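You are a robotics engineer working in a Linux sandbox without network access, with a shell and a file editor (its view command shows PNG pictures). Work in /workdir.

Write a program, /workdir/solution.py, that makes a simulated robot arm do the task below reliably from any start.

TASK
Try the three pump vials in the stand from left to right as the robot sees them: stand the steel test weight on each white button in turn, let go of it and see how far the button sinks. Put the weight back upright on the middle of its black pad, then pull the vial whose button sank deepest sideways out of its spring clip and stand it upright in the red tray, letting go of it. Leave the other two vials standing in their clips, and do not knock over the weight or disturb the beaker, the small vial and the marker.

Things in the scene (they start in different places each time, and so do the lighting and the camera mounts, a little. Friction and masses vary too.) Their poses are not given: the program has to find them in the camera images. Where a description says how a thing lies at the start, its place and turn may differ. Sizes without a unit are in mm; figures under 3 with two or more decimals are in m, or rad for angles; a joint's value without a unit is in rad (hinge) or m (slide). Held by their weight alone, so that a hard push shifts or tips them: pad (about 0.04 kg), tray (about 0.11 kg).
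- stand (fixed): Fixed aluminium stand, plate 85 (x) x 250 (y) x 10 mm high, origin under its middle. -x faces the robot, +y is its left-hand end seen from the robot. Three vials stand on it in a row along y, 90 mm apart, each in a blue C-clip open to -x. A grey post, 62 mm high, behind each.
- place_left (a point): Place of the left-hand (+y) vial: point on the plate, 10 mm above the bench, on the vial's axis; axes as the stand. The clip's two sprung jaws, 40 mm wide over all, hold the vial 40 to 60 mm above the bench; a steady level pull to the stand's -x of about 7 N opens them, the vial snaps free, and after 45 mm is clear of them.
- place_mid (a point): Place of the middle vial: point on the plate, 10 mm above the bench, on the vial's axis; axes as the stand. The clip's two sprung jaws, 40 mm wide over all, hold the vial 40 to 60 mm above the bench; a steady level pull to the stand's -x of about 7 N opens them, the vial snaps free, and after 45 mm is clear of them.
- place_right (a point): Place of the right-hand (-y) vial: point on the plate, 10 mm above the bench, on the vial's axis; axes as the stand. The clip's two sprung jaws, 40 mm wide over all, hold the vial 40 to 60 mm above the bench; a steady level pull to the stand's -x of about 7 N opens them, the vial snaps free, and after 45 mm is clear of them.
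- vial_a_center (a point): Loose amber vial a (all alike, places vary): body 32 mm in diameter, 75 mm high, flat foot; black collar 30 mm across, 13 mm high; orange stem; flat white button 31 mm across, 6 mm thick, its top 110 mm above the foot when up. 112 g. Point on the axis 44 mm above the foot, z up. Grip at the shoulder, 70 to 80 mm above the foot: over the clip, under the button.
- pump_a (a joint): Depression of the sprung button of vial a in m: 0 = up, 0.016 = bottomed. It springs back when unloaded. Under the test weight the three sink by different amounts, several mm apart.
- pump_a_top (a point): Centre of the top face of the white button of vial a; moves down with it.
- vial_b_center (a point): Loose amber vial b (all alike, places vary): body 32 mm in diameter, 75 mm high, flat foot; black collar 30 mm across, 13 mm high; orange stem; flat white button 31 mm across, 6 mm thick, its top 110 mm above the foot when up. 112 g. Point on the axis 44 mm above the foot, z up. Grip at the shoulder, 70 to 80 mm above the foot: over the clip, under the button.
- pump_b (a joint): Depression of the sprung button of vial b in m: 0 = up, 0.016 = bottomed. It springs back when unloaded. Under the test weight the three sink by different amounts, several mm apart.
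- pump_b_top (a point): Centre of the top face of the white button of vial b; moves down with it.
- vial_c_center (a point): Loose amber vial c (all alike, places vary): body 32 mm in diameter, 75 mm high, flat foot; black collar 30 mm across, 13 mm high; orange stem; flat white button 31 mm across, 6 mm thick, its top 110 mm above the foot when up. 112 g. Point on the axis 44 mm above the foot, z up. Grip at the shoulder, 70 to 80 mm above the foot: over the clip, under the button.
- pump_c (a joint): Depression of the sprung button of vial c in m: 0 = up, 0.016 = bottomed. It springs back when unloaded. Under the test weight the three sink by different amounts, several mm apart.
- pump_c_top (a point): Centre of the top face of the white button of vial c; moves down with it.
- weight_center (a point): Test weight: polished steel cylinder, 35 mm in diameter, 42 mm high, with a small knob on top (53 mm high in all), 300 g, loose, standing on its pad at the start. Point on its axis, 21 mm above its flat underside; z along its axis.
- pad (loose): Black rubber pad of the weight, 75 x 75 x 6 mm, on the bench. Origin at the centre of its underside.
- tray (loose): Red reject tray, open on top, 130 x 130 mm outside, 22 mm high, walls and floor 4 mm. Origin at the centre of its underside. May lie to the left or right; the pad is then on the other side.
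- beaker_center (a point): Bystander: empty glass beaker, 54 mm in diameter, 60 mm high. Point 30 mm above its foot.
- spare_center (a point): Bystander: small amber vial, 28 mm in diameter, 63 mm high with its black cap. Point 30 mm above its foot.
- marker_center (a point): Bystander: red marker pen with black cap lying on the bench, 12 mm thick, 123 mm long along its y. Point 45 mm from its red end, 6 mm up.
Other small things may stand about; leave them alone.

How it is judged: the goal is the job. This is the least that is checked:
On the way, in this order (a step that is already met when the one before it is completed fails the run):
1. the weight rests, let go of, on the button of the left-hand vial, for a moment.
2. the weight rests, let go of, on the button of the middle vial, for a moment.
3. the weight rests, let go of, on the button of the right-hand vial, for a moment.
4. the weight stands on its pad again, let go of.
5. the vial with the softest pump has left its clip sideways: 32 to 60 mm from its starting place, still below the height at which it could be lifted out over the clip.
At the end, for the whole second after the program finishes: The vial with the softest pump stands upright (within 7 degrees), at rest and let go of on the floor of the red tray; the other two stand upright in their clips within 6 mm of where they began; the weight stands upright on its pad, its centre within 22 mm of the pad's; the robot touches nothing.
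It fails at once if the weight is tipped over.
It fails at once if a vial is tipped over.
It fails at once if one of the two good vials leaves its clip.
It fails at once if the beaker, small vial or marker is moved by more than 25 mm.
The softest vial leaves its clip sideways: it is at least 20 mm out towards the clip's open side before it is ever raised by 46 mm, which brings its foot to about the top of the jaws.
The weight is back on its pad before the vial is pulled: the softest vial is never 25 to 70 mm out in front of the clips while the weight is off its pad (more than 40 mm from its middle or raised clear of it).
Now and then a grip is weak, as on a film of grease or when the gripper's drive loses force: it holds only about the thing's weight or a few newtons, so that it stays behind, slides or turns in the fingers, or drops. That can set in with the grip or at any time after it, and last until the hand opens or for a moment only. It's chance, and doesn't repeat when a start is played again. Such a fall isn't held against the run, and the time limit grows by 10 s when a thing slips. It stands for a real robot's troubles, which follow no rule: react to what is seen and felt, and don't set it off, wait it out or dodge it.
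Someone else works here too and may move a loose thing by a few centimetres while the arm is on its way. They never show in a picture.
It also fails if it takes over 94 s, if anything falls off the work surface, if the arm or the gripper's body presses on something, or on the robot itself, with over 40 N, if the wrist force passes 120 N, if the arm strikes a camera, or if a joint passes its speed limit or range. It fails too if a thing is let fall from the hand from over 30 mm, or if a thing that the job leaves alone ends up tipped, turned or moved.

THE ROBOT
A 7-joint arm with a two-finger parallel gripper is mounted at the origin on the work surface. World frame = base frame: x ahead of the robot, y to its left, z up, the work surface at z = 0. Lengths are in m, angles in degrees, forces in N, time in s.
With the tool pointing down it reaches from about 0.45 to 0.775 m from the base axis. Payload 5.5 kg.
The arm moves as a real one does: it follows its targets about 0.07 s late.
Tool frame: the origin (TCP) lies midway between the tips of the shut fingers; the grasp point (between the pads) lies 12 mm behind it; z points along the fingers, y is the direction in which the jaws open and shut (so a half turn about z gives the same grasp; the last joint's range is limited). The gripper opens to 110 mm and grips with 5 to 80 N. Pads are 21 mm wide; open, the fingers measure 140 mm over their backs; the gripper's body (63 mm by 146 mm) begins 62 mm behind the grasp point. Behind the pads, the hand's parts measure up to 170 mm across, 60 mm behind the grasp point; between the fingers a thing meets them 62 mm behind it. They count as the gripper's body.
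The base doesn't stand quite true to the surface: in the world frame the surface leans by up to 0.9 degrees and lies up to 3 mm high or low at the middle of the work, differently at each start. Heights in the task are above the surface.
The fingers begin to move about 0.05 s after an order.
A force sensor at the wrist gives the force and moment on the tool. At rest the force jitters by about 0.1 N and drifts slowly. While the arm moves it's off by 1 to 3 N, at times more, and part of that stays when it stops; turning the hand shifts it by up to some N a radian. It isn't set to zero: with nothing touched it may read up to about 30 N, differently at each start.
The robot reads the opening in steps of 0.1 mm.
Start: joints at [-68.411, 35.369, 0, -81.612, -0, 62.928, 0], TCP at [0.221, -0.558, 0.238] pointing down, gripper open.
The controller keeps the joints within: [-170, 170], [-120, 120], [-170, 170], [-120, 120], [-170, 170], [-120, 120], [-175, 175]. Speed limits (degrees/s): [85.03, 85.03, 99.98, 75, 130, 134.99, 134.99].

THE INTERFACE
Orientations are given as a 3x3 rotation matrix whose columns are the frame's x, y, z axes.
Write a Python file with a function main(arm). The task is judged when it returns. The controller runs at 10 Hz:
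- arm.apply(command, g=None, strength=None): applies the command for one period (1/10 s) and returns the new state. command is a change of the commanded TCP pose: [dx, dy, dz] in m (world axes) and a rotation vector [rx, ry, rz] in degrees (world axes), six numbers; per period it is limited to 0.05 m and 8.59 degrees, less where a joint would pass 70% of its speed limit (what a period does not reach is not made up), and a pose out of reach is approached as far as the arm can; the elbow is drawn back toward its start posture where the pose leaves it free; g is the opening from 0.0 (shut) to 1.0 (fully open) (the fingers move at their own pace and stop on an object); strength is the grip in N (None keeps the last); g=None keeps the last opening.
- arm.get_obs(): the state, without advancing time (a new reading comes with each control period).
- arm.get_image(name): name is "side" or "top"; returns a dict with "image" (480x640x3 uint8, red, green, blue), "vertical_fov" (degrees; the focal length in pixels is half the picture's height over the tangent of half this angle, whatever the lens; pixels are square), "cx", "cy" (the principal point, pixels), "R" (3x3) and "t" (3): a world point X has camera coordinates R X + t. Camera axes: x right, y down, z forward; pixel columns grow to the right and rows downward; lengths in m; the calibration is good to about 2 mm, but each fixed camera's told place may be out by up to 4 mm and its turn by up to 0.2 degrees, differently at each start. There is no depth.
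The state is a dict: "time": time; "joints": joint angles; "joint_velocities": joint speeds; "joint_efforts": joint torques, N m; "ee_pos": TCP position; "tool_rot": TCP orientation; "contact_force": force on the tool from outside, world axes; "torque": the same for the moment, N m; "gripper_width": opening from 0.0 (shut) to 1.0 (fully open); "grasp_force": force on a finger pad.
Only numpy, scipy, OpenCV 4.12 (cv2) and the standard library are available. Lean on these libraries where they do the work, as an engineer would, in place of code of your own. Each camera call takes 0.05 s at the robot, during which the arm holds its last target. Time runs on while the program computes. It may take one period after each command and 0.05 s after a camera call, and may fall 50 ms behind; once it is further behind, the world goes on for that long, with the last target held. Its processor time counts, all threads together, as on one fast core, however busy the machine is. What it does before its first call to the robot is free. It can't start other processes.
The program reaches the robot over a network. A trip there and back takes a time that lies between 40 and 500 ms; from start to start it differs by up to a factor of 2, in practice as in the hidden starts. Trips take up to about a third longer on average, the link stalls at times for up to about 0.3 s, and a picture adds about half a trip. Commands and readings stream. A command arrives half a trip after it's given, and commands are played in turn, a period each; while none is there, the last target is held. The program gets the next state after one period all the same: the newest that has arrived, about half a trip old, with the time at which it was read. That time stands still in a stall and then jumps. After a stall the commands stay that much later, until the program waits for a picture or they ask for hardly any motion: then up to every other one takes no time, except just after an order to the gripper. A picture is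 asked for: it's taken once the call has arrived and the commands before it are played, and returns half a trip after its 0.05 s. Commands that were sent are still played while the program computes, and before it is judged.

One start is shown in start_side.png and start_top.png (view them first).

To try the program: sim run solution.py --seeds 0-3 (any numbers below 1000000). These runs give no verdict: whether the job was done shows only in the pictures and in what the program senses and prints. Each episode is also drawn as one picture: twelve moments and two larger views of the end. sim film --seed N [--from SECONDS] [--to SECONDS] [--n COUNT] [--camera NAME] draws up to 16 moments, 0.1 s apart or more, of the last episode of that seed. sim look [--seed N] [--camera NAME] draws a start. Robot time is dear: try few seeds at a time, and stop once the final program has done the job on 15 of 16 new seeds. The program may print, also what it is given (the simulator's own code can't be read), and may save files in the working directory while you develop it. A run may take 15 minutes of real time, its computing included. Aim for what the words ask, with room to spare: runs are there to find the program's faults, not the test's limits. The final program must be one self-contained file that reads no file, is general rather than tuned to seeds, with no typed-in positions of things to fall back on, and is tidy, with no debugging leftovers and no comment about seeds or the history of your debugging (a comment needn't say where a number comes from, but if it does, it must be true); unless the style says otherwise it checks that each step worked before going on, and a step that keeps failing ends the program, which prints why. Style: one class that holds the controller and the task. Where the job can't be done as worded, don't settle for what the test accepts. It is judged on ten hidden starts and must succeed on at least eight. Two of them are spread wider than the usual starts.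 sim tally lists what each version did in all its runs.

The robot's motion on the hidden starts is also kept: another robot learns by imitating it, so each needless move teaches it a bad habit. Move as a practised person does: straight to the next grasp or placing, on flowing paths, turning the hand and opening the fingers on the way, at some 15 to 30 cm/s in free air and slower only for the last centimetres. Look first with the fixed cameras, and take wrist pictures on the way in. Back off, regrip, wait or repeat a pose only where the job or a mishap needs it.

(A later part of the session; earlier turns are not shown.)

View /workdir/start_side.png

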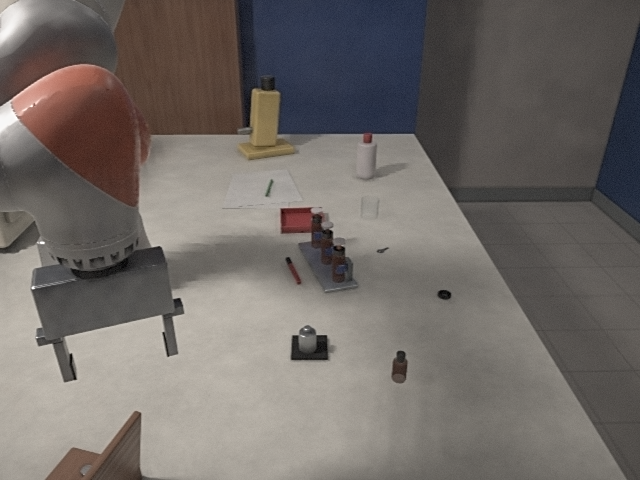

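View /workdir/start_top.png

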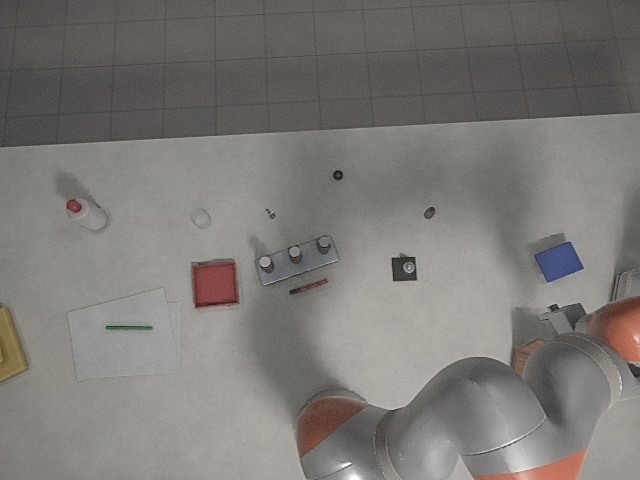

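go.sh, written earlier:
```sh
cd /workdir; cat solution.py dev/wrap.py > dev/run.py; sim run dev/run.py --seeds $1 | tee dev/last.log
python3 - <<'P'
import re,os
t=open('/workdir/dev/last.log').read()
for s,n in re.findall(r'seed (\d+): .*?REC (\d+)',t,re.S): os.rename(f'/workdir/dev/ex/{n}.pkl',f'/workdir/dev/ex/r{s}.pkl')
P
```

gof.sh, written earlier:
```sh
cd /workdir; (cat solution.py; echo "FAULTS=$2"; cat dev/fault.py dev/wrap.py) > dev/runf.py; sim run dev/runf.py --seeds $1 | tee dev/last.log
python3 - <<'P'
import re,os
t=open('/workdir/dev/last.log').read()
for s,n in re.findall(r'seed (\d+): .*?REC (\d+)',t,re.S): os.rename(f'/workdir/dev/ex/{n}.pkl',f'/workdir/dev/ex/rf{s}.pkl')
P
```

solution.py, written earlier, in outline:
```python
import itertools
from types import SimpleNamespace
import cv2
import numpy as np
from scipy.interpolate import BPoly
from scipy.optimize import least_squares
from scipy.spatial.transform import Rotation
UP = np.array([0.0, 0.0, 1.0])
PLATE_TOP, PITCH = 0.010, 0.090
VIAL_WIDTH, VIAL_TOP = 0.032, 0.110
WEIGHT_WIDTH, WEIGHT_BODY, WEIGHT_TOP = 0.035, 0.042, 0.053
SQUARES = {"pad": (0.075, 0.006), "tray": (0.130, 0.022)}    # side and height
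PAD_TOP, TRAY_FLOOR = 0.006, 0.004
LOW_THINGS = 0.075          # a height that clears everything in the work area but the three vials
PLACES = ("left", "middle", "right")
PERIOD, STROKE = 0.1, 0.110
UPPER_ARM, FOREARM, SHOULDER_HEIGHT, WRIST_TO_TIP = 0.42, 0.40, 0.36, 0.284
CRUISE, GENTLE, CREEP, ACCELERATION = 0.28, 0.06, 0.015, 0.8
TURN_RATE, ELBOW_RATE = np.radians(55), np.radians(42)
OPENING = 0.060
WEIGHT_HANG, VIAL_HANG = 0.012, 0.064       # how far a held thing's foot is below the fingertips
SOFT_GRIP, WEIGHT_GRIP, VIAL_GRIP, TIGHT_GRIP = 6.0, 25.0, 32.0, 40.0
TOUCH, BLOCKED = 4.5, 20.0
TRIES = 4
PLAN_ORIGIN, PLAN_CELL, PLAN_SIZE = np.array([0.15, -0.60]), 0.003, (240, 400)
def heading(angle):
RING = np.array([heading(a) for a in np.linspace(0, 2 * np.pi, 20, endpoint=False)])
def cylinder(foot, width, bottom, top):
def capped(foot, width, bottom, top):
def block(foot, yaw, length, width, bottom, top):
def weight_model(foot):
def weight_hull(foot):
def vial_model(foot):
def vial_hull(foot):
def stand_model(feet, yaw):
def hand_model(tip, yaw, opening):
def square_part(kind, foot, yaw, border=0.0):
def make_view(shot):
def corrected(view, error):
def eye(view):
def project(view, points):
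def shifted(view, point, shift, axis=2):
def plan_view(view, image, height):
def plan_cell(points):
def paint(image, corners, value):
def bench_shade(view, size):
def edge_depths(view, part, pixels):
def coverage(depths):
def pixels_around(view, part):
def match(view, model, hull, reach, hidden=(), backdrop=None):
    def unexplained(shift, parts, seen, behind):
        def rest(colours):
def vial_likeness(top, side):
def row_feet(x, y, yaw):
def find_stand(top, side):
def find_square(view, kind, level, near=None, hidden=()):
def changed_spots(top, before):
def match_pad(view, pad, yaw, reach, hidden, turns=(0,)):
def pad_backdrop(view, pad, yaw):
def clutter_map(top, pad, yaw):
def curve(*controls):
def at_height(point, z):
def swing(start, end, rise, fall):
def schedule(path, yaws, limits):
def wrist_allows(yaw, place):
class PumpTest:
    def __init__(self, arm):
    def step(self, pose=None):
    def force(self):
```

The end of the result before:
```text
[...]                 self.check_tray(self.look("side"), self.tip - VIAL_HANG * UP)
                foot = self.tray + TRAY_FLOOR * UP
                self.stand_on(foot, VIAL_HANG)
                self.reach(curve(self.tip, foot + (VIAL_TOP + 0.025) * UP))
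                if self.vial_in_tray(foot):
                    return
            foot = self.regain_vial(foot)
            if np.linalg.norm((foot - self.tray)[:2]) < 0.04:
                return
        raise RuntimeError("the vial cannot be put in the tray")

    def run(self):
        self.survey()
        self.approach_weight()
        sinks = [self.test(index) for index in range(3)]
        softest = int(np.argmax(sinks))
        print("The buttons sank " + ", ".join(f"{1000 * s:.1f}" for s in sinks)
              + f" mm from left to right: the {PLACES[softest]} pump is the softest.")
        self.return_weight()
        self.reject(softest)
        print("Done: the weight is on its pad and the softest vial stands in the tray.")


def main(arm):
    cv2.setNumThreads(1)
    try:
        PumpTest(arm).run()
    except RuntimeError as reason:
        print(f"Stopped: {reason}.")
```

```bash
cd /workdir; cat > dev/t10.py <<'E'
import sys,pickle,glob,time; sys.path.insert(0,'.')
import solution as S
from solution import *
class A:
    def __init__(s,d): s.d=d
    def get_obs(s): return s.d['obs']
    def get_image(s,n): return s.d[n][0]
om=S.match; Q=[]
def m(*a,**k):
    r=om(*a,**k); Q.append(round(float(r[1]),2)); return r
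S.match=m
res=[];R=[];W=[]
for f in sorted(glob.glob('dev/caps/s*.pkl')):
    p=PumpTest(A(pickle.load(open(f,'rb')))); p.survey(); top,side=(corrected(p.first[n],p.camera_error[n]) for n in('top','side'))
    im=cv2.GaussianBlur(top.image,(0,0),.8); red=plan_view(top,((im[...,0]-im[...,1:].max(2))/(im.mean(2)+10)),.015)>.22
    pts=PLAN_ORIGIN+np.argwhere(red)[:,::-1]*PLAN_CELL; out=-heading(p.stand_yaw)[:2]; lat=np.array([-out[1],out[0]])
    def first(P,v,r):
        d=P-v[:2]; a=d@out; b=abs(d@lat); k=(b<r)&(a>.042); return (a[k]-np.sqrt(r*r-b[k]**2)).min()*1e3 if k.any() else 999
    intray=np.linalg.norm(pts-p.tray[:2],axis=1)<.097
    res.append((f[-6:-4],min(first(pts[intray],v,.018) for v in p.vials),min(first(pts[~intray],v,.018) for v in p.vials),min(first(p.pad[None,:2],v,.04) for v in p.vials)))
    Q.clear(); w=p.search(top,side,weight_model,weight_hull,[p.pad]); W.append((Q[0],Q[1],-1 if w is None else np.linalg.norm(w-p.weight)*1e3))
    V=list(p.vials)
    for i in range(3):
        p.vials=V[:i]+V[i+1:]; Q.clear(); v=p.search(top,side,vial_model,vial_hull,[V[i]]); R.append((Q[0],Q[1],-1 if v is None else np.linalg.norm(v-V[i])*1e3))
for k,n in((1,'tray'),(2,'marker'),(3,'weight')): print(n,'free pull mm',[(r[0],round(r[k])) for r in sorted(res,key=lambda r:r[k])[:6]])
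for n,X in(('weight',W),('vial',R)):
    X=np.array(X); print(n,'missed',(X[:,2]<0).sum(),'of',len(X),'err',np.sort(X[:,2])[-6:].round(1),'top',np.sort(X[:,0])[:12],'side',np.sort(X[X[:,1]>0,1])[:20])
E
OMP_NUM_THREADS=1 python3 dev/t10.py
```

```text
tray free pull mm [('44', 68), ('37', 85), ('14', 96), ('22', 109), ('27', 125), ('04', 127)]
marker free pull mm [('34', 73), ('03', 80), ('07', 93), ('13', 95), ('19', 96), ('25', 97)]
weight free pull mm [('05', 79), ('51', 101), ('52', 119), ('32', 121), ('53', 161), ('30', 265)]
weight missed 48 of 60 err [0.2 0.3 0.3 0.3 0.4 0.5] top [0.46 0.47 0.52 0.52 0.53 0.53 0.57 0.58 0.58 0.62 0.63 0.63] side [0.11 0.18 0.27 0.29 0.29 0.29 0.3  0.31 0.33 0.36 0.36 0.36 0.38 0.38
 0.38 0.39 0.39 0.4  0.44 0.44]
vial missed 10 of 180 err [1.4 1.5 1.6 1.6 1.8 1.8] top [0.58 0.62 0.66 0.66 0.66 0.67 0.67 0.67 0.67 0.68 0.68 0.68] side [0.33 0.37 0.38 0.44 0.5  0.5  0.51 0.52 0.55 0.55 0.59 0.6  0.61 0.61
 0.62 0.62 0.62 0.64 0.67 0.68]
```

```bash
cd /workdir && cat -n solution.py | sed -n 1,480p
```

```bash
cd /workdir && cat -n solution.py | sed -n '481,$p'
```

```bash
cd /workdir && cat dev/t10.py dev/go.sh dev/gof.sh; ls dev dev/ex; sim tally
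```

```text
     1	"""Test three pump vials with a steel weight and put the softest one in the reject tray.
     2	
     3	Things are found in the two fixed cameras by matching projected shape models.  The cameras'
     4	errors and the bench's lean are estimated together with the things' places, with a picture of
     5	the hand to tie them to the robot.  Lengths are in m, angles in rad, forces in N.  A thing's
     6	place is its `foot`, the middle of its underside; `yaw` is the heading along which the jaws shut.
     7	"""
     8	import itertools
     9	from types import SimpleNamespace
    10	
    11	import cv2
    12	import numpy as np
    13	from scipy.interpolate import BPoly
    14	from scipy.optimize import least_squares
    15	from scipy.spatial.transform import Rotation
    16	
    17	UP = np.array([0.0, 0.0, 1.0])
    18	
    19	# Things
    20	PLATE_TOP, PITCH = 0.010, 0.090
    21	VIAL_WIDTH, VIAL_TOP = 0.032, 0.110
    22	WEIGHT_WIDTH, WEIGHT_BODY, WEIGHT_TOP = 0.035, 0.042, 0.053
    23	SQUARES = {"pad": (0.075, 0.006), "tray": (0.130, 0.022)}    # side and height
    24	PAD_TOP, TRAY_FLOOR = 0.006, 0.004
    25	LOW_THINGS = 0.075          # a height that clears everything in the work area but the three vials
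    26	PLACES = ("left", "middle", "right")
    27	
    28	# Robot
    29	PERIOD, STROKE = 0.1, 0.110
    30	UPPER_ARM, FOREARM, SHOULDER_HEIGHT, WRIST_TO_TIP = 0.42, 0.40, 0.36, 0.284
    31	CRUISE, GENTLE, CREEP, ACCELERATION = 0.28, 0.06, 0.015, 0.8
    32	TURN_RATE, ELBOW_RATE = np.radians(55), np.radians(42)
    33	OPENING = 0.060
    34	WEIGHT_HANG, VIAL_HANG = 0.012, 0.064       # how far a held thing's foot is below the fingertips
    35	SOFT_GRIP, WEIGHT_GRIP, VIAL_GRIP, TIGHT_GRIP = 6.0, 25.0, 32.0, 40.0
    36	TOUCH, BLOCKED = 4.5, 20.0
    37	TRIES = 4
    38	
    39	# Plan view of the bench within the arm's reach
    40	PLAN_ORIGIN, PLAN_CELL, PLAN_SIZE = np.array([0.15, -0.60]), 0.003, (240, 400)
    41	
    42	
    43	# ---------------------------------------------------------------- shapes
    44	# A part is an array of the corners of a convex solid; a model lists its parts back to front.
    45	
    46	def heading(angle):
    47	    return np.array([np.cos(angle), np.sin(angle), 0.0])
    48	
    49	
    50	RING = np.array([heading(a) for a in np.linspace(0, 2 * np.pi, 20, endpoint=False)])
    51	
    52	
    53	def cylinder(foot, width, bottom, top):
    54	    rim = foot + RING * width / 2
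    55	    return np.vstack([rim + bottom * UP, rim + top * UP])
    56	
    57	
    58	def capped(foot, width, bottom, top):
    59	    """A cylinder and, as a part of its own, its top face."""
    60	    return [cylinder(foot, width, bottom, top), cylinder(foot, width, top, top)]
    61	
    62	
    63	def block(foot, yaw, length, width, bottom, top):
    64	    along, across = heading(yaw) * length / 2, heading(yaw + np.pi / 2) * width / 2
    65	    return np.array([foot + i * along + j * across + z * UP
    66	                     for i in (-1, 1) for j in (-1, 1) for z in (bottom, top)])
    67	
    68	
    69	def weight_model(foot):
    70	    """Body in bands, as the polish shades it from foot to top, then neck and knob."""
    71	    return [cylinder(foot, WEIGHT_WIDTH, 0, 0.012), cylinder(foot, WEIGHT_WIDTH, 0.012, 0.026),
    72	            *capped(foot, WEIGHT_WIDTH, 0.026, WEIGHT_BODY), cylinder(foot, 0.010, WEIGHT_BODY, 0.048),
    73	            *capped(foot, 0.016, 0.048, WEIGHT_TOP)]
    74	
    75	
    76	def weight_hull(foot):
    77	    return cylinder(foot, WEIGHT_WIDTH, 0, WEIGHT_TOP)
    78	
    79	
    80	def vial_model(foot):
    81	    """Body, collar, stem and button."""
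    82	    return [cylinder(foot, VIAL_WIDTH, 0, 0.075), *capped(foot, 0.030, 0.075, 0.088),
    83	            cylinder(foot, 0.010, 0.088, 0.104), *capped(foot, 0.031, 0.105, VIAL_TOP)]
    84	
    85	
    86	def vial_hull(foot):
    87	    return cylinder(foot, VIAL_WIDTH, 0, VIAL_TOP)
    88	
    89	
    90	def stand_model(feet, yaw):
    91	    """The plate, then post, clip and vial of each place."""
    92	    parts = [block(feet[1] - 0.002 * heading(yaw), yaw, 0.085, 0.250, -PLATE_TOP, 0)]
    93	    for foot in feet:
    94	        parts += [block(foot + 0.025 * heading(yaw), yaw, 0.012, 0.040, 0, 0.052),
    95	                  cylinder(foot, VIAL_WIDTH, 0, 0.030), cylinder(foot, 0.038, 0.030, 0.050),
    96	                  cylinder(foot, VIAL_WIDTH, 0.050, 0.075), *vial_model(foot)[1:]]
    97	    return parts
    98	
    99	
   100	def hand_model(tip, yaw, opening):
   101	    """Pad, finger and carriage of each jaw, then the gripper's body."""
   102	    parts = []
   103	    for jaw in (heading(yaw), -heading(yaw)):
   104	        face = tip + jaw * opening / 2
   105	        parts += [block(face + jaw * 0.002, yaw, 0.004, 0.021, 0, 0.025),
   106	                  block(face + jaw * 0.009, yaw, 0.0105, 0.022, 0, 0.078),
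   107	                  block(face + jaw * 0.016, yaw, 0.024, 0.030, 0.065, 0.078)]
   108	    return parts + [block(tip, yaw, 0.143, 0.056, 0.078, 0.150)]
   109	
   110	
   111	def square_part(kind, foot, yaw, border=0.0):
   112	    side, height = SQUARES[kind]
   113	    return block(foot, yaw, side + 2 * border, side + 2 * border, 0, height)
   114	
   115	
   116	# ---------------------------------------------------------------- vision
   117	
   118	def make_view(shot):
   119	    image = shot["image"].astype(np.float32)
   120	    focal = image.shape[0] / 2 / np.tan(np.radians(shot["vertical_fov"]) / 2)
   121	    return SimpleNamespace(image=image, R=np.array(shot["R"]), t=np.array(shot["t"]),
   122	                           K=np.array([[focal, 0, shot["cx"]], [0, focal, shot["cy"]], [0, 0, 1]]))
   123	
   124	
   125	def corrected(view, error):
   126	    """The view with its camera turned by error[:3] and shifted by error[3:]."""
   127	    turn = cv2.Rodrigues(error[:3])[0]
   128	    return SimpleNamespace(image=view.image, K=view.K, R=turn @ view.R, t=turn @ view.t + error[3:])
   129	
   130	
   131	def eye(view):
   132	    return -view.R.T @ view.t
   133	
   134	
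   135	def project(view, points):
   136	    rays = (points @ view.R.T + view.t) @ view.K.T
   137	    return rays[..., :2] / rays[..., 2:]
   138	
   139	
   140	def shifted(view, point, shift, axis=2):
   141	    """The point whose image lies `shift` pixels from that of `point`, equal to it on one axis."""
   142	    ray = view.R.T @ np.linalg.solve(view.K, np.append(project(view, point) + shift, 1))
   143	    return eye(view) + ray * (point - eye(view))[axis] / ray[axis]
   144	
   145	
   146	def plan_view(view, image, height):
   147	    """The image resampled on a level plane; columns run along x and rows along y."""
   148	    corner = view.R @ np.append(PLAN_ORIGIN, height) + view.t
   149	    warp = view.K @ np.column_stack([view.R[:, :2] * PLAN_CELL, corner])
   150	    return cv2.warpPerspective(image, warp, PLAN_SIZE, flags=cv2.INTER_LINEAR | cv2.WARP_INVERSE_MAP,
   151	                               borderMode=cv2.BORDER_REPLICATE)
   152	
   153	
   154	def plan_cell(points):
   155	    cells = np.rint((points[..., :2] - PLAN_ORIGIN) / PLAN_CELL).astype(int)
   156	    return np.clip(cells, 0, np.array(PLAN_SIZE) - 1)
   157	
   158	
   159	def paint(image, corners, value):
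   160	    cv2.fillConvexPoly(image, cv2.convexHull(np.rint(corners * 16).astype(np.int32)), value, shift=4)
   161	
   162	
   163	def bench_shade(view, size):
   164	    return cv2.medianBlur(view.image.mean(2).astype(np.uint8), size).astype(np.float32) + 1
   165	
   166	
   167	def edge_depths(view, part, pixels):
   168	    """Inward normals of a part's outline, and how far each pixel is inside each edge."""
   169	    corners = cv2.convexHull(project(view, part).astype(np.float32))[:, 0].astype(float)
   170	    edges = np.roll(corners, -1, 0) - corners
   171	    lengths = np.linalg.norm(edges, axis=1)
   172	    real = lengths > 1e-3
   173	    normals = np.column_stack([-edges[real, 1], edges[real, 0]]) / lengths[real, None]
   174	    return normals, pixels @ normals.T - np.sum(normals * corners[real], 1)
   175	
   176	
   177	def coverage(depths):
   178	    return np.clip(0.5 + depths.min(1) / 1.4, 0, 1)
   179	
   180	
   181	def pixels_around(view, part):
   182	    corners = project(view, part)
   183	    low, high = corners.min(0).astype(int) - 3, corners.max(0).astype(int) + 5
   184	    pixels = np.mgrid[low[0]:high[0], low[1]:high[1]].reshape(2, -1).T
   185	    return pixels[edge_depths(view, part, pixels)[1].min(1) > -2.5]
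   186	
   187	
   188	def match(view, model, hull, reach, hidden=(), backdrop=None):
   189	    """Slide a model over the image by up to `reach` pixels, each part taking its best colour.
   190	
   191	    Only pixels around `hull` and outside the `hidden` parts count.  `backdrop` shows what is
   192	    behind the model, up to brightness.  Returns the best shift and the share of the contrast
   193	    not due to the backdrop that the model explains there, which is 0 if it is mostly hidden.
   194	    """
   195	    pixels = pixels_around(view, hull)
   196	    count = len(pixels)
   197	    for part in hidden:
   198	        pixels = pixels[edge_depths(view, part, pixels)[1].min(1) < -1]
   199	    if len(pixels) < 0.45 * count:
   200	        return np.zeros(2), 0.0
   201	    pixels = pixels[::1 + len(pixels) // 1200]
   202	    outlines = [edge_depths(view, part, pixels) for part in reversed(model)]
   203	    outlines = [(normals, depths) for normals, depths in outlines if depths.min(1).max() > -1]
   204	    shading = np.column_stack([np.ones(len(pixels)), (pixels - pixels.mean(0)) / 20])
   205	
   206	    def unexplained(shift, parts, seen, behind):
   207	        """Residual colours, indexed by pixel, trial position and channel."""
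   208	        bare, layers = np.ones(len(pixels)), []
   209	        for normals, depths in parts:
   210	            cover = coverage(depths - normals @ shift)
   211	            layers.append(bare * cover)
   212	            bare = bare * (1 - cover)
   213	        basis = np.column_stack(layers + [bare[:, None] * shading])
   214	        solver = np.linalg.solve(basis.T @ basis + 0.01 * np.eye(basis.shape[1]), basis.T)
   215	        basis, solver = basis.astype(seen.dtype), solver.astype(seen.dtype)
   216	
   217	        def rest(colours):
   218	            flat = colours.reshape(len(pixels), -1)
   219	            return (flat - basis @ (solver @ flat)).reshape(colours.shape)
   220	
   221	        residual = rest(seen)
   222	        if behind is None:
   223	            return residual
   224	        pattern = rest(behind * bare[:, None, None])
   225	        gain = np.maximum((residual * pattern).sum((0, 2)), 0) / ((pattern ** 2).sum((0, 2)) + 1)
   226	        return residual - pattern * gain[:, None]
   227	
   228	    steps = np.mgrid[-reach[0]:reach[0] + 1, -reach[1]:reach[1] + 1].reshape(2, -1).T
   229	    at = np.clip(pixels[:, None] + steps, 0, np.array(view.image.shape[1::-1]) - 1)
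   230	    seen = view.image[at[..., 1], at[..., 0]]
   231	    behind = None if backdrop is None else backdrop[at[..., 1], at[..., 0]]
   232	    contrast = (unexplained(np.zeros(2), [], seen, behind) ** 2).sum((0, 2)) + 1
   233	    starts = np.array([[0, 0], [0, 0.5]])
   234	    costs = np.array([(unexplained(start, outlines, seen, behind) ** 2).sum((0, 2)) for start in starts])
   235	    half, best = np.unravel_index(np.argmin(costs / contrast), costs.shape)
   236	    seen, behind = seen[:, [best]].astype(float), None if backdrop is None else behind[:, [best]]
   237	    fit = least_squares(lambda shift: unexplained(starts[half] + shift, outlines, seen, behind).ravel(), np.zeros(2),
   238	                        bounds=(-1.5, 1.5), loss="soft_l1", f_scale=10,
   239	                        xtol=1e-2, ftol=1e-4, max_nfev=8)
   240	    return steps[best] + starts[half] + fit.x, 1 - (fit.fun ** 2).sum() / contrast[best]
   241	
   242	
   243	def vial_likeness(top, side):
   244	    """Plan view of where the cameras see a slim dark body under a bright button."""
   245	    above, beside = (cv2.GaussianBlur(view.image.mean(2), (0, 0), 1.8) / bench_shade(view, size)
   246	                     for view, size in ((top, 41), (side, 81)))
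   247	    above = np.minimum(above, 1.1)
   248	    button, body = plan_view(top, above, PLATE_TOP + VIAL_TOP), plan_view(top, above, 0.03)
   249	    flank = int(0.03 / PLAN_CELL)
   250	    flanks = (np.roll(body, flank, axis=0) + np.roll(body, -flank, axis=0)) / 2
   251	    return (button + flanks) / 2 - body + 0.5 * np.clip(1 - plan_view(side, beside, 0.085), 0, 0.4)
   252	
   253	
   254	def row_feet(x, y, yaw):
   255	    return [np.array([x, y, PLATE_TOP]) + k * PITCH * heading(yaw + np.pi / 2) for k in (1, 0, -1)]
   256	
   257	
   258	def find_stand(top, side):
   259	    """x and y of the middle vial and the stand's turn, from three vials in a row."""
   260	    likeness, rows = vial_likeness(top, side), []
   261	    for yaw in np.radians(np.arange(-70, 71, 2)):
   262	        u, v = PITCH / PLAN_CELL * heading(yaw + np.pi / 2)[:2]
   263	        left, right = (cv2.warpAffine(likeness, np.array([[1, 0, k * u], [0, 1, k * v]]), PLAN_SIZE)
   264	                       for k in (-1, 1))
   265	        score = np.minimum(np.minimum(left, right), likeness) + (left + right + likeness) / 3
   266	        _, best, _, cell = cv2.minMaxLoc(score)
   267	        rows.append((best / 2, *(PLAN_ORIGIN + np.array(cell) * PLAN_CELL), yaw))
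   268	    if max(rows)[0] < 0.3:
   269	        raise RuntimeError("the row of vials is not to be seen")
   270	    return np.array(max(rows)[1:])
   271	
   272	
   273	def find_square(view, kind, level, near=None, hidden=()):
   274	    """Foot and turn of the black pad or red tray, and how well it fits (up to 1).
   275	
   276	    With `near`, the last known foot, only its surroundings are searched, and that place is
   277	    kept unless another fits clearly better.
   278	    """
   279	    image = cv2.GaussianBlur(view.image, (0, 0), 0.8)
   280	    if kind == "tray":
   281	        likeness = ((image[..., 0] - image[..., 1:].max(2)) / (image.mean(2) + 10) - 0.17) / 0.08
   282	    else:
   283	        likeness = (0.6 - image.max(2) / bench_shade(view, 81)) / 0.12
   284	    likeness = np.clip(likeness, -1, 1)
   285	    for part in hidden:
   286	        paint(likeness, project(view, part), 0)
   287	    side, height = SQUARES[kind]
   288	    plan = plan_view(view, likeness, level + height / 2)
   289	    first, last = np.zeros(2, int), np.array(PLAN_SIZE)
   290	    slant = np.zeros(2)
   291	    if near is not None:
   292	        first, last = plan_cell(near - 0.08 - side), plan_cell(near + 0.08 + side)
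   293	        slant = (near - eye(view))[:2] / (eye(view) - near)[2]
   294	    plan = plan[first[1]:last[1], first[0]:last[0]]
   295	    half, turns, scores = int(0.9 * side / PLAN_CELL) + 6, np.radians(np.arange(0, 90, 7.5)), []
   296	    for turn in turns:
   297	        kernel = np.zeros((2 * half + 1, 2 * half + 1), np.float32)
   298	        for border, value in ((0.012, -0.5), (0.0, 1.0)):
   299	            corners = square_part(kind, -UP * height / 2, turn, border)
   300	            paint(kernel, (corners[:, :2] + corners[:, 2:] * slant) / PLAN_CELL + half, value)
   301	        scores.append(cv2.filter2D(plan, -1, kernel / np.abs(kernel).sum(), borderType=cv2.BORDER_CONSTANT))
   302	    scores = np.array(scores)
   303	    turn, row, column = np.unravel_index(scores.argmax(), scores.shape)
   304	    if near is not None:
   305	        u, v = plan_cell(near) - first
   306	        stay = scores[:, max(v - 2, 0):v + 3, max(u - 1, 0):u + 2].max((1, 2))
   307	        if stay.max() > scores.max() - 0.04:
   308	            return near, turns[stay.argmax()], stay.max()
   309	    foot = np.append(PLAN_ORIGIN + (first + [column, row]) * PLAN_CELL, level)
   310	    return foot, turns[turn], scores.max()
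   311	
   312	
   313	def changed_spots(top, before):
   314	    """The places that differ most between two top views, shadows discounted."""
   315	    now, then = (view.image.mean(2) / bench_shade(view, 41) for view in (top, before))
   316	    change = plan_view(top, cv2.GaussianBlur(np.abs(cv2.GaussianBlur(now - then, (0, 0), 1)), (0, 0), 4), 0.035)
   317	    rows, columns = np.nonzero((change == cv2.dilate(change, np.ones((15, 15)))) & (change > 0.04))
   318	    order = np.argsort(-change[rows, columns])[:10]
   319	    return list(PLAN_ORIGIN + np.column_stack([columns, rows])[order] * PLAN_CELL)
   320	
   321	
   322	def match_pad(view, pad, yaw, reach, hidden, turns=(0,)):
   323	    """Pixel shift, yaw and fit of the pad, its yaw being tried with the given turns in degrees."""
   324	    found = []
   325	    for turned in yaw + np.radians(turns):
   326	        slab = square_part("pad", pad, turned)
   327	        shift, fit = match(view, [slab, slab[slab[:, 2] > pad[2]]], square_part("pad", pad, yaw), reach, hidden)
   328	        found.append((shift, turned, fit))
   329	    return max(found, key=lambda result: result[2])
   330	
   331	
   332	def pad_backdrop(view, pad, yaw):
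   333	    """A drawing of the empty pad on a bare bench."""
   334	    drawing = np.full(view.image.shape, 100, np.float32)
   335	    slab = square_part("pad", pad, yaw)
   336	    u, v = np.clip(pixels_around(view, slab), 0, np.array(drawing.shape[1::-1]) - 1).T
   337	    drawing[v, u] = 100 * (1 - coverage(edge_depths(view, slab, np.column_stack([u, v]))[1]))[:, None]
   338	    return drawing
   339	
   340	
   341	def clutter_map(top, pad, yaw):
   342	    """Plan view of whatever stands out from the bench, the pad apart."""
   343	    grey = cv2.GaussianBlur(top.image.mean(2), (0, 0), 0.8)
   344	    clutter = np.clip((np.abs(grey / bench_shade(top, 31) - 1) - 0.07) / 0.05, 0, 1)
   345	    paint(clutter, project(top, square_part("pad", pad, yaw, 0.008)), 0)
   346	    return plan_view(top, clutter, pad[2] + 0.03)
   347	
   348	
   349	# ---------------------------------------------------------------- paths
   350	
   351	def curve(*controls):
   352	    """Points along a Bezier curve; two controls give a straight line."""
   353	    return BPoly(np.array(controls)[:, None], [0, 1])(np.linspace(0, 1, 40 * (len(controls) - 1)))
   354	
   355	
   356	def at_height(point, z):
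   357	    return np.array([point[0], point[1], z])
   358	
   359	
   360	def swing(start, end, rise, fall):
   361	    """An arc round the robot's base that leaves upwards and arrives downwards."""
   362	    a, b = (np.array([np.hypot(*p[:2]), np.arctan2(p[1], p[0]), p[2]]) for p in (start, end))
   363	    radius, bearing, z = curve(a, a + rise * UP, b + fall * UP, b).T
   364	    return np.column_stack([radius * np.cos(bearing), radius * np.sin(bearing), z])
   365	
   366	
   367	def schedule(path, yaws, limits):
   368	    """One (x, y, z, yaw) per control period along a path, from rest to rest within the limits."""
   369	    keep = np.append(True, np.linalg.norm(np.diff(path, axis=0), axis=1) > 1e-6)
   370	    poses, limits = np.column_stack([path, yaws])[keep], limits[keep]
   371	    if len(poses) < 3:
   372	        return poses[-1:]
   373	    steps = np.linalg.norm(np.diff(poses[:, :3], axis=0), axis=1)
   374	    length = np.append(0, np.cumsum(steps))
   375	    rates = np.gradient(poses, length, axis=0)
   376	    bend = np.linalg.norm(np.gradient(rates[:, :3], length, axis=0), axis=1)
   377	    wrist_squared = (poses[:, :2] ** 2).sum(1) + (poses[:, 2] + WRIST_TO_TIP - SHOULDER_HEIGHT) ** 2
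   378	    elbow = np.arccos(np.clip((wrist_squared - UPPER_ARM ** 2 - FOREARM ** 2) / (2 * UPPER_ARM * FOREARM), -1, 1))
   379	    speed = np.min([limits, np.maximum(np.sqrt(1.5 * ACCELERATION / (bend + 1e-6)), GENTLE),
   380	                    TURN_RATE / (np.abs(rates[:, 3]) + 1e-6),
   381	                    ELBOW_RATE / (np.abs(np.gradient(elbow, length)) + 1e-6)], axis=0)
   382	    speed[[0, -1]] = 0
   383	    gain = 2 * ACCELERATION * length
   384	    speed = np.sqrt(np.maximum(np.minimum(np.minimum.accumulate(speed ** 2 - gain) + gain,
   385	                                          np.minimum.accumulate((speed ** 2 + gain)[::-1])[::-1] - gain), 0))
   386	    times = np.append(0, np.cumsum(2 * steps / (speed[1:] + speed[:-1])))
   387	    ticks = np.linspace(0, times[-1], int(np.ceil(times[-1] / PERIOD)) + 1)[1:]
   388	    return np.column_stack([np.interp(ticks, times, column) for column in poses.T])
   389	
   390	
   391	def wrist_allows(yaw, place):
   392	    """The yaw nearest to the wanted one that keeps the last joint within its range."""
   393	    return max(yaw, np.arctan2(place[1], place[0]) - np.radians(72))
   394	
   395	
   396	class PumpTest:
   397	    """The arm's controller and the task."""
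   398	
   399	    def __init__(self, arm):
   400	        self.arm = arm
   401	        self.state = arm.get_obs()
   402	        self.tip = np.array(self.state["ee_pos"])       # commanded pose
   403	        self.rotation = np.array(self.state["tool_rot"])
   404	        self.yaw = np.arctan2(self.rotation[1, 1], self.rotation[0, 1])
   405	        self.opening, self.strength = STROKE, WEIGHT_GRIP
   406	        self.empty_force = self.force()
   407	        self.slipping = False                           # the present grip has been felt to give
   408	        self.home = self.tip, self.yaw                  # where the arm hides nothing from the cameras
   409	
   410	        self.first = {}                                 # each camera's picture of the start
   411	        self.sightings = []                             # (camera, thing, height, pixel, accuracy)
   412	        self.camera_error = {"top": np.zeros(6), "side": np.zeros(6)}
   413	        self.bench = np.zeros(3)                        # height at the middle of the work, slopes
   414	        self.guess = np.zeros(24)
   415	        self.vials = self.stand_middle = self.stand_yaw = None
   416	        self.weight = self.pad = self.pad_yaw = self.tray = None
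   417	        self.clutter = self.hand_seen_at = None
   418	
   419	    # ------------------------------------------------------------ controller
   420	
   421	    def step(self, pose=None):
   422	        """Command (x, y, z, yaw), or the present pose again, for one period."""
   423	        tip, self.yaw = (self.tip, self.yaw) if pose is None else (pose[:3], pose[3])
   424	        jaw = heading(self.yaw)
   425	        rotation = np.column_stack([np.cross(UP, jaw), jaw, -UP])
   426	        turn = Rotation.from_matrix(rotation @ self.rotation.T).as_rotvec(degrees=True)
   427	        self.state = self.arm.apply(np.append(tip - self.tip, turn), self.opening / STROKE, self.strength)
   428	        self.tip, self.rotation = tip, rotation
   429	
   430	    def force(self):
   431	        return np.array(self.state["contact_force"])
   432	
   433	    def width(self):
   434	        return self.state["gripper_width"] * STROKE
   435	
   436	    def wait_for(self, done, periods):
   437	        for _ in range(periods):
   438	            self.step()
   439	            if done():
   440	                return True
   441	        return False
   442	
   443	    def follow(self, path, yaw=None, limits=CRUISE, stop=lambda: False):
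   444	        """Run along a path, turning on its level stretch; False if `stop` broke it off."""
   445	        across = np.append(0, np.cumsum(np.linalg.norm(np.diff(path[:, :2], axis=0), axis=1)
   446	                                        + 0.02 * np.abs(np.diff(path[:, 2]))))
   447	        share = across / max(across[-1], 1e-9)
   448	        yaws = self.yaw + (0 if yaw is None else yaw - self.yaw) * share ** 2 * (3 - 2 * share)
   449	        arriving = np.linalg.norm(path - path[-1], axis=1) < 0.012
   450	        for pose in schedule(path, yaws, np.minimum(limits, np.where(arriving, GENTLE, CRUISE))):
   451	            stride = (pose[:3] - self.tip) * [1, 1, 0]
   452	            self.step(pose)
   453	            if stop():
   454	                if np.linalg.norm(stride) > GENTLE * PERIOD:
   455	                    self.step(np.append(self.tip + stride / 2, self.yaw))
   456	                return False
   457	        return True
   458	
   459	    def reach(self, path, yaw=None):
   460	        """Run the open hand along a path; back off and return False if it meets something."""
   461	        self.opening = OPENING
   462	        free = self.force()
   463	        if self.follow(path, yaw, stop=lambda: np.linalg.norm(self.force() - free) > BLOCKED):
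   464	            return True
   465	        print("The hand met something on its way; backing off.")
   466	        self.follow(curve(self.tip, self.tip + 0.05 * UP))
   467	        return False
   468	
   469	    def settle(self):
   470	        """Wait until the arm reports that it has arrived; make up any motion it fell short of."""
   471	        goal = self.tip
   472	        if not self.wait_for(lambda: np.linalg.norm(self.state["ee_pos"] - goal) < 0.0015, 12):
   473	            self.tip = np.array(self.state["ee_pos"])
   474	            self.follow(curve(self.tip, goal))
   475	
   476	    def route(self, goal, leave, enter, hang=0.0, lead=None, also=()):
   477	        """Straight up to height `leave`, over the vials in an arc, and down from height `enter`."""
   478	        if lead is None:
   479	            lead = curve(self.tip, at_height(self.tip, max(leave, self.tip[2])))
   480	        start, end = lead[-1], at_height(goal, enter)
```

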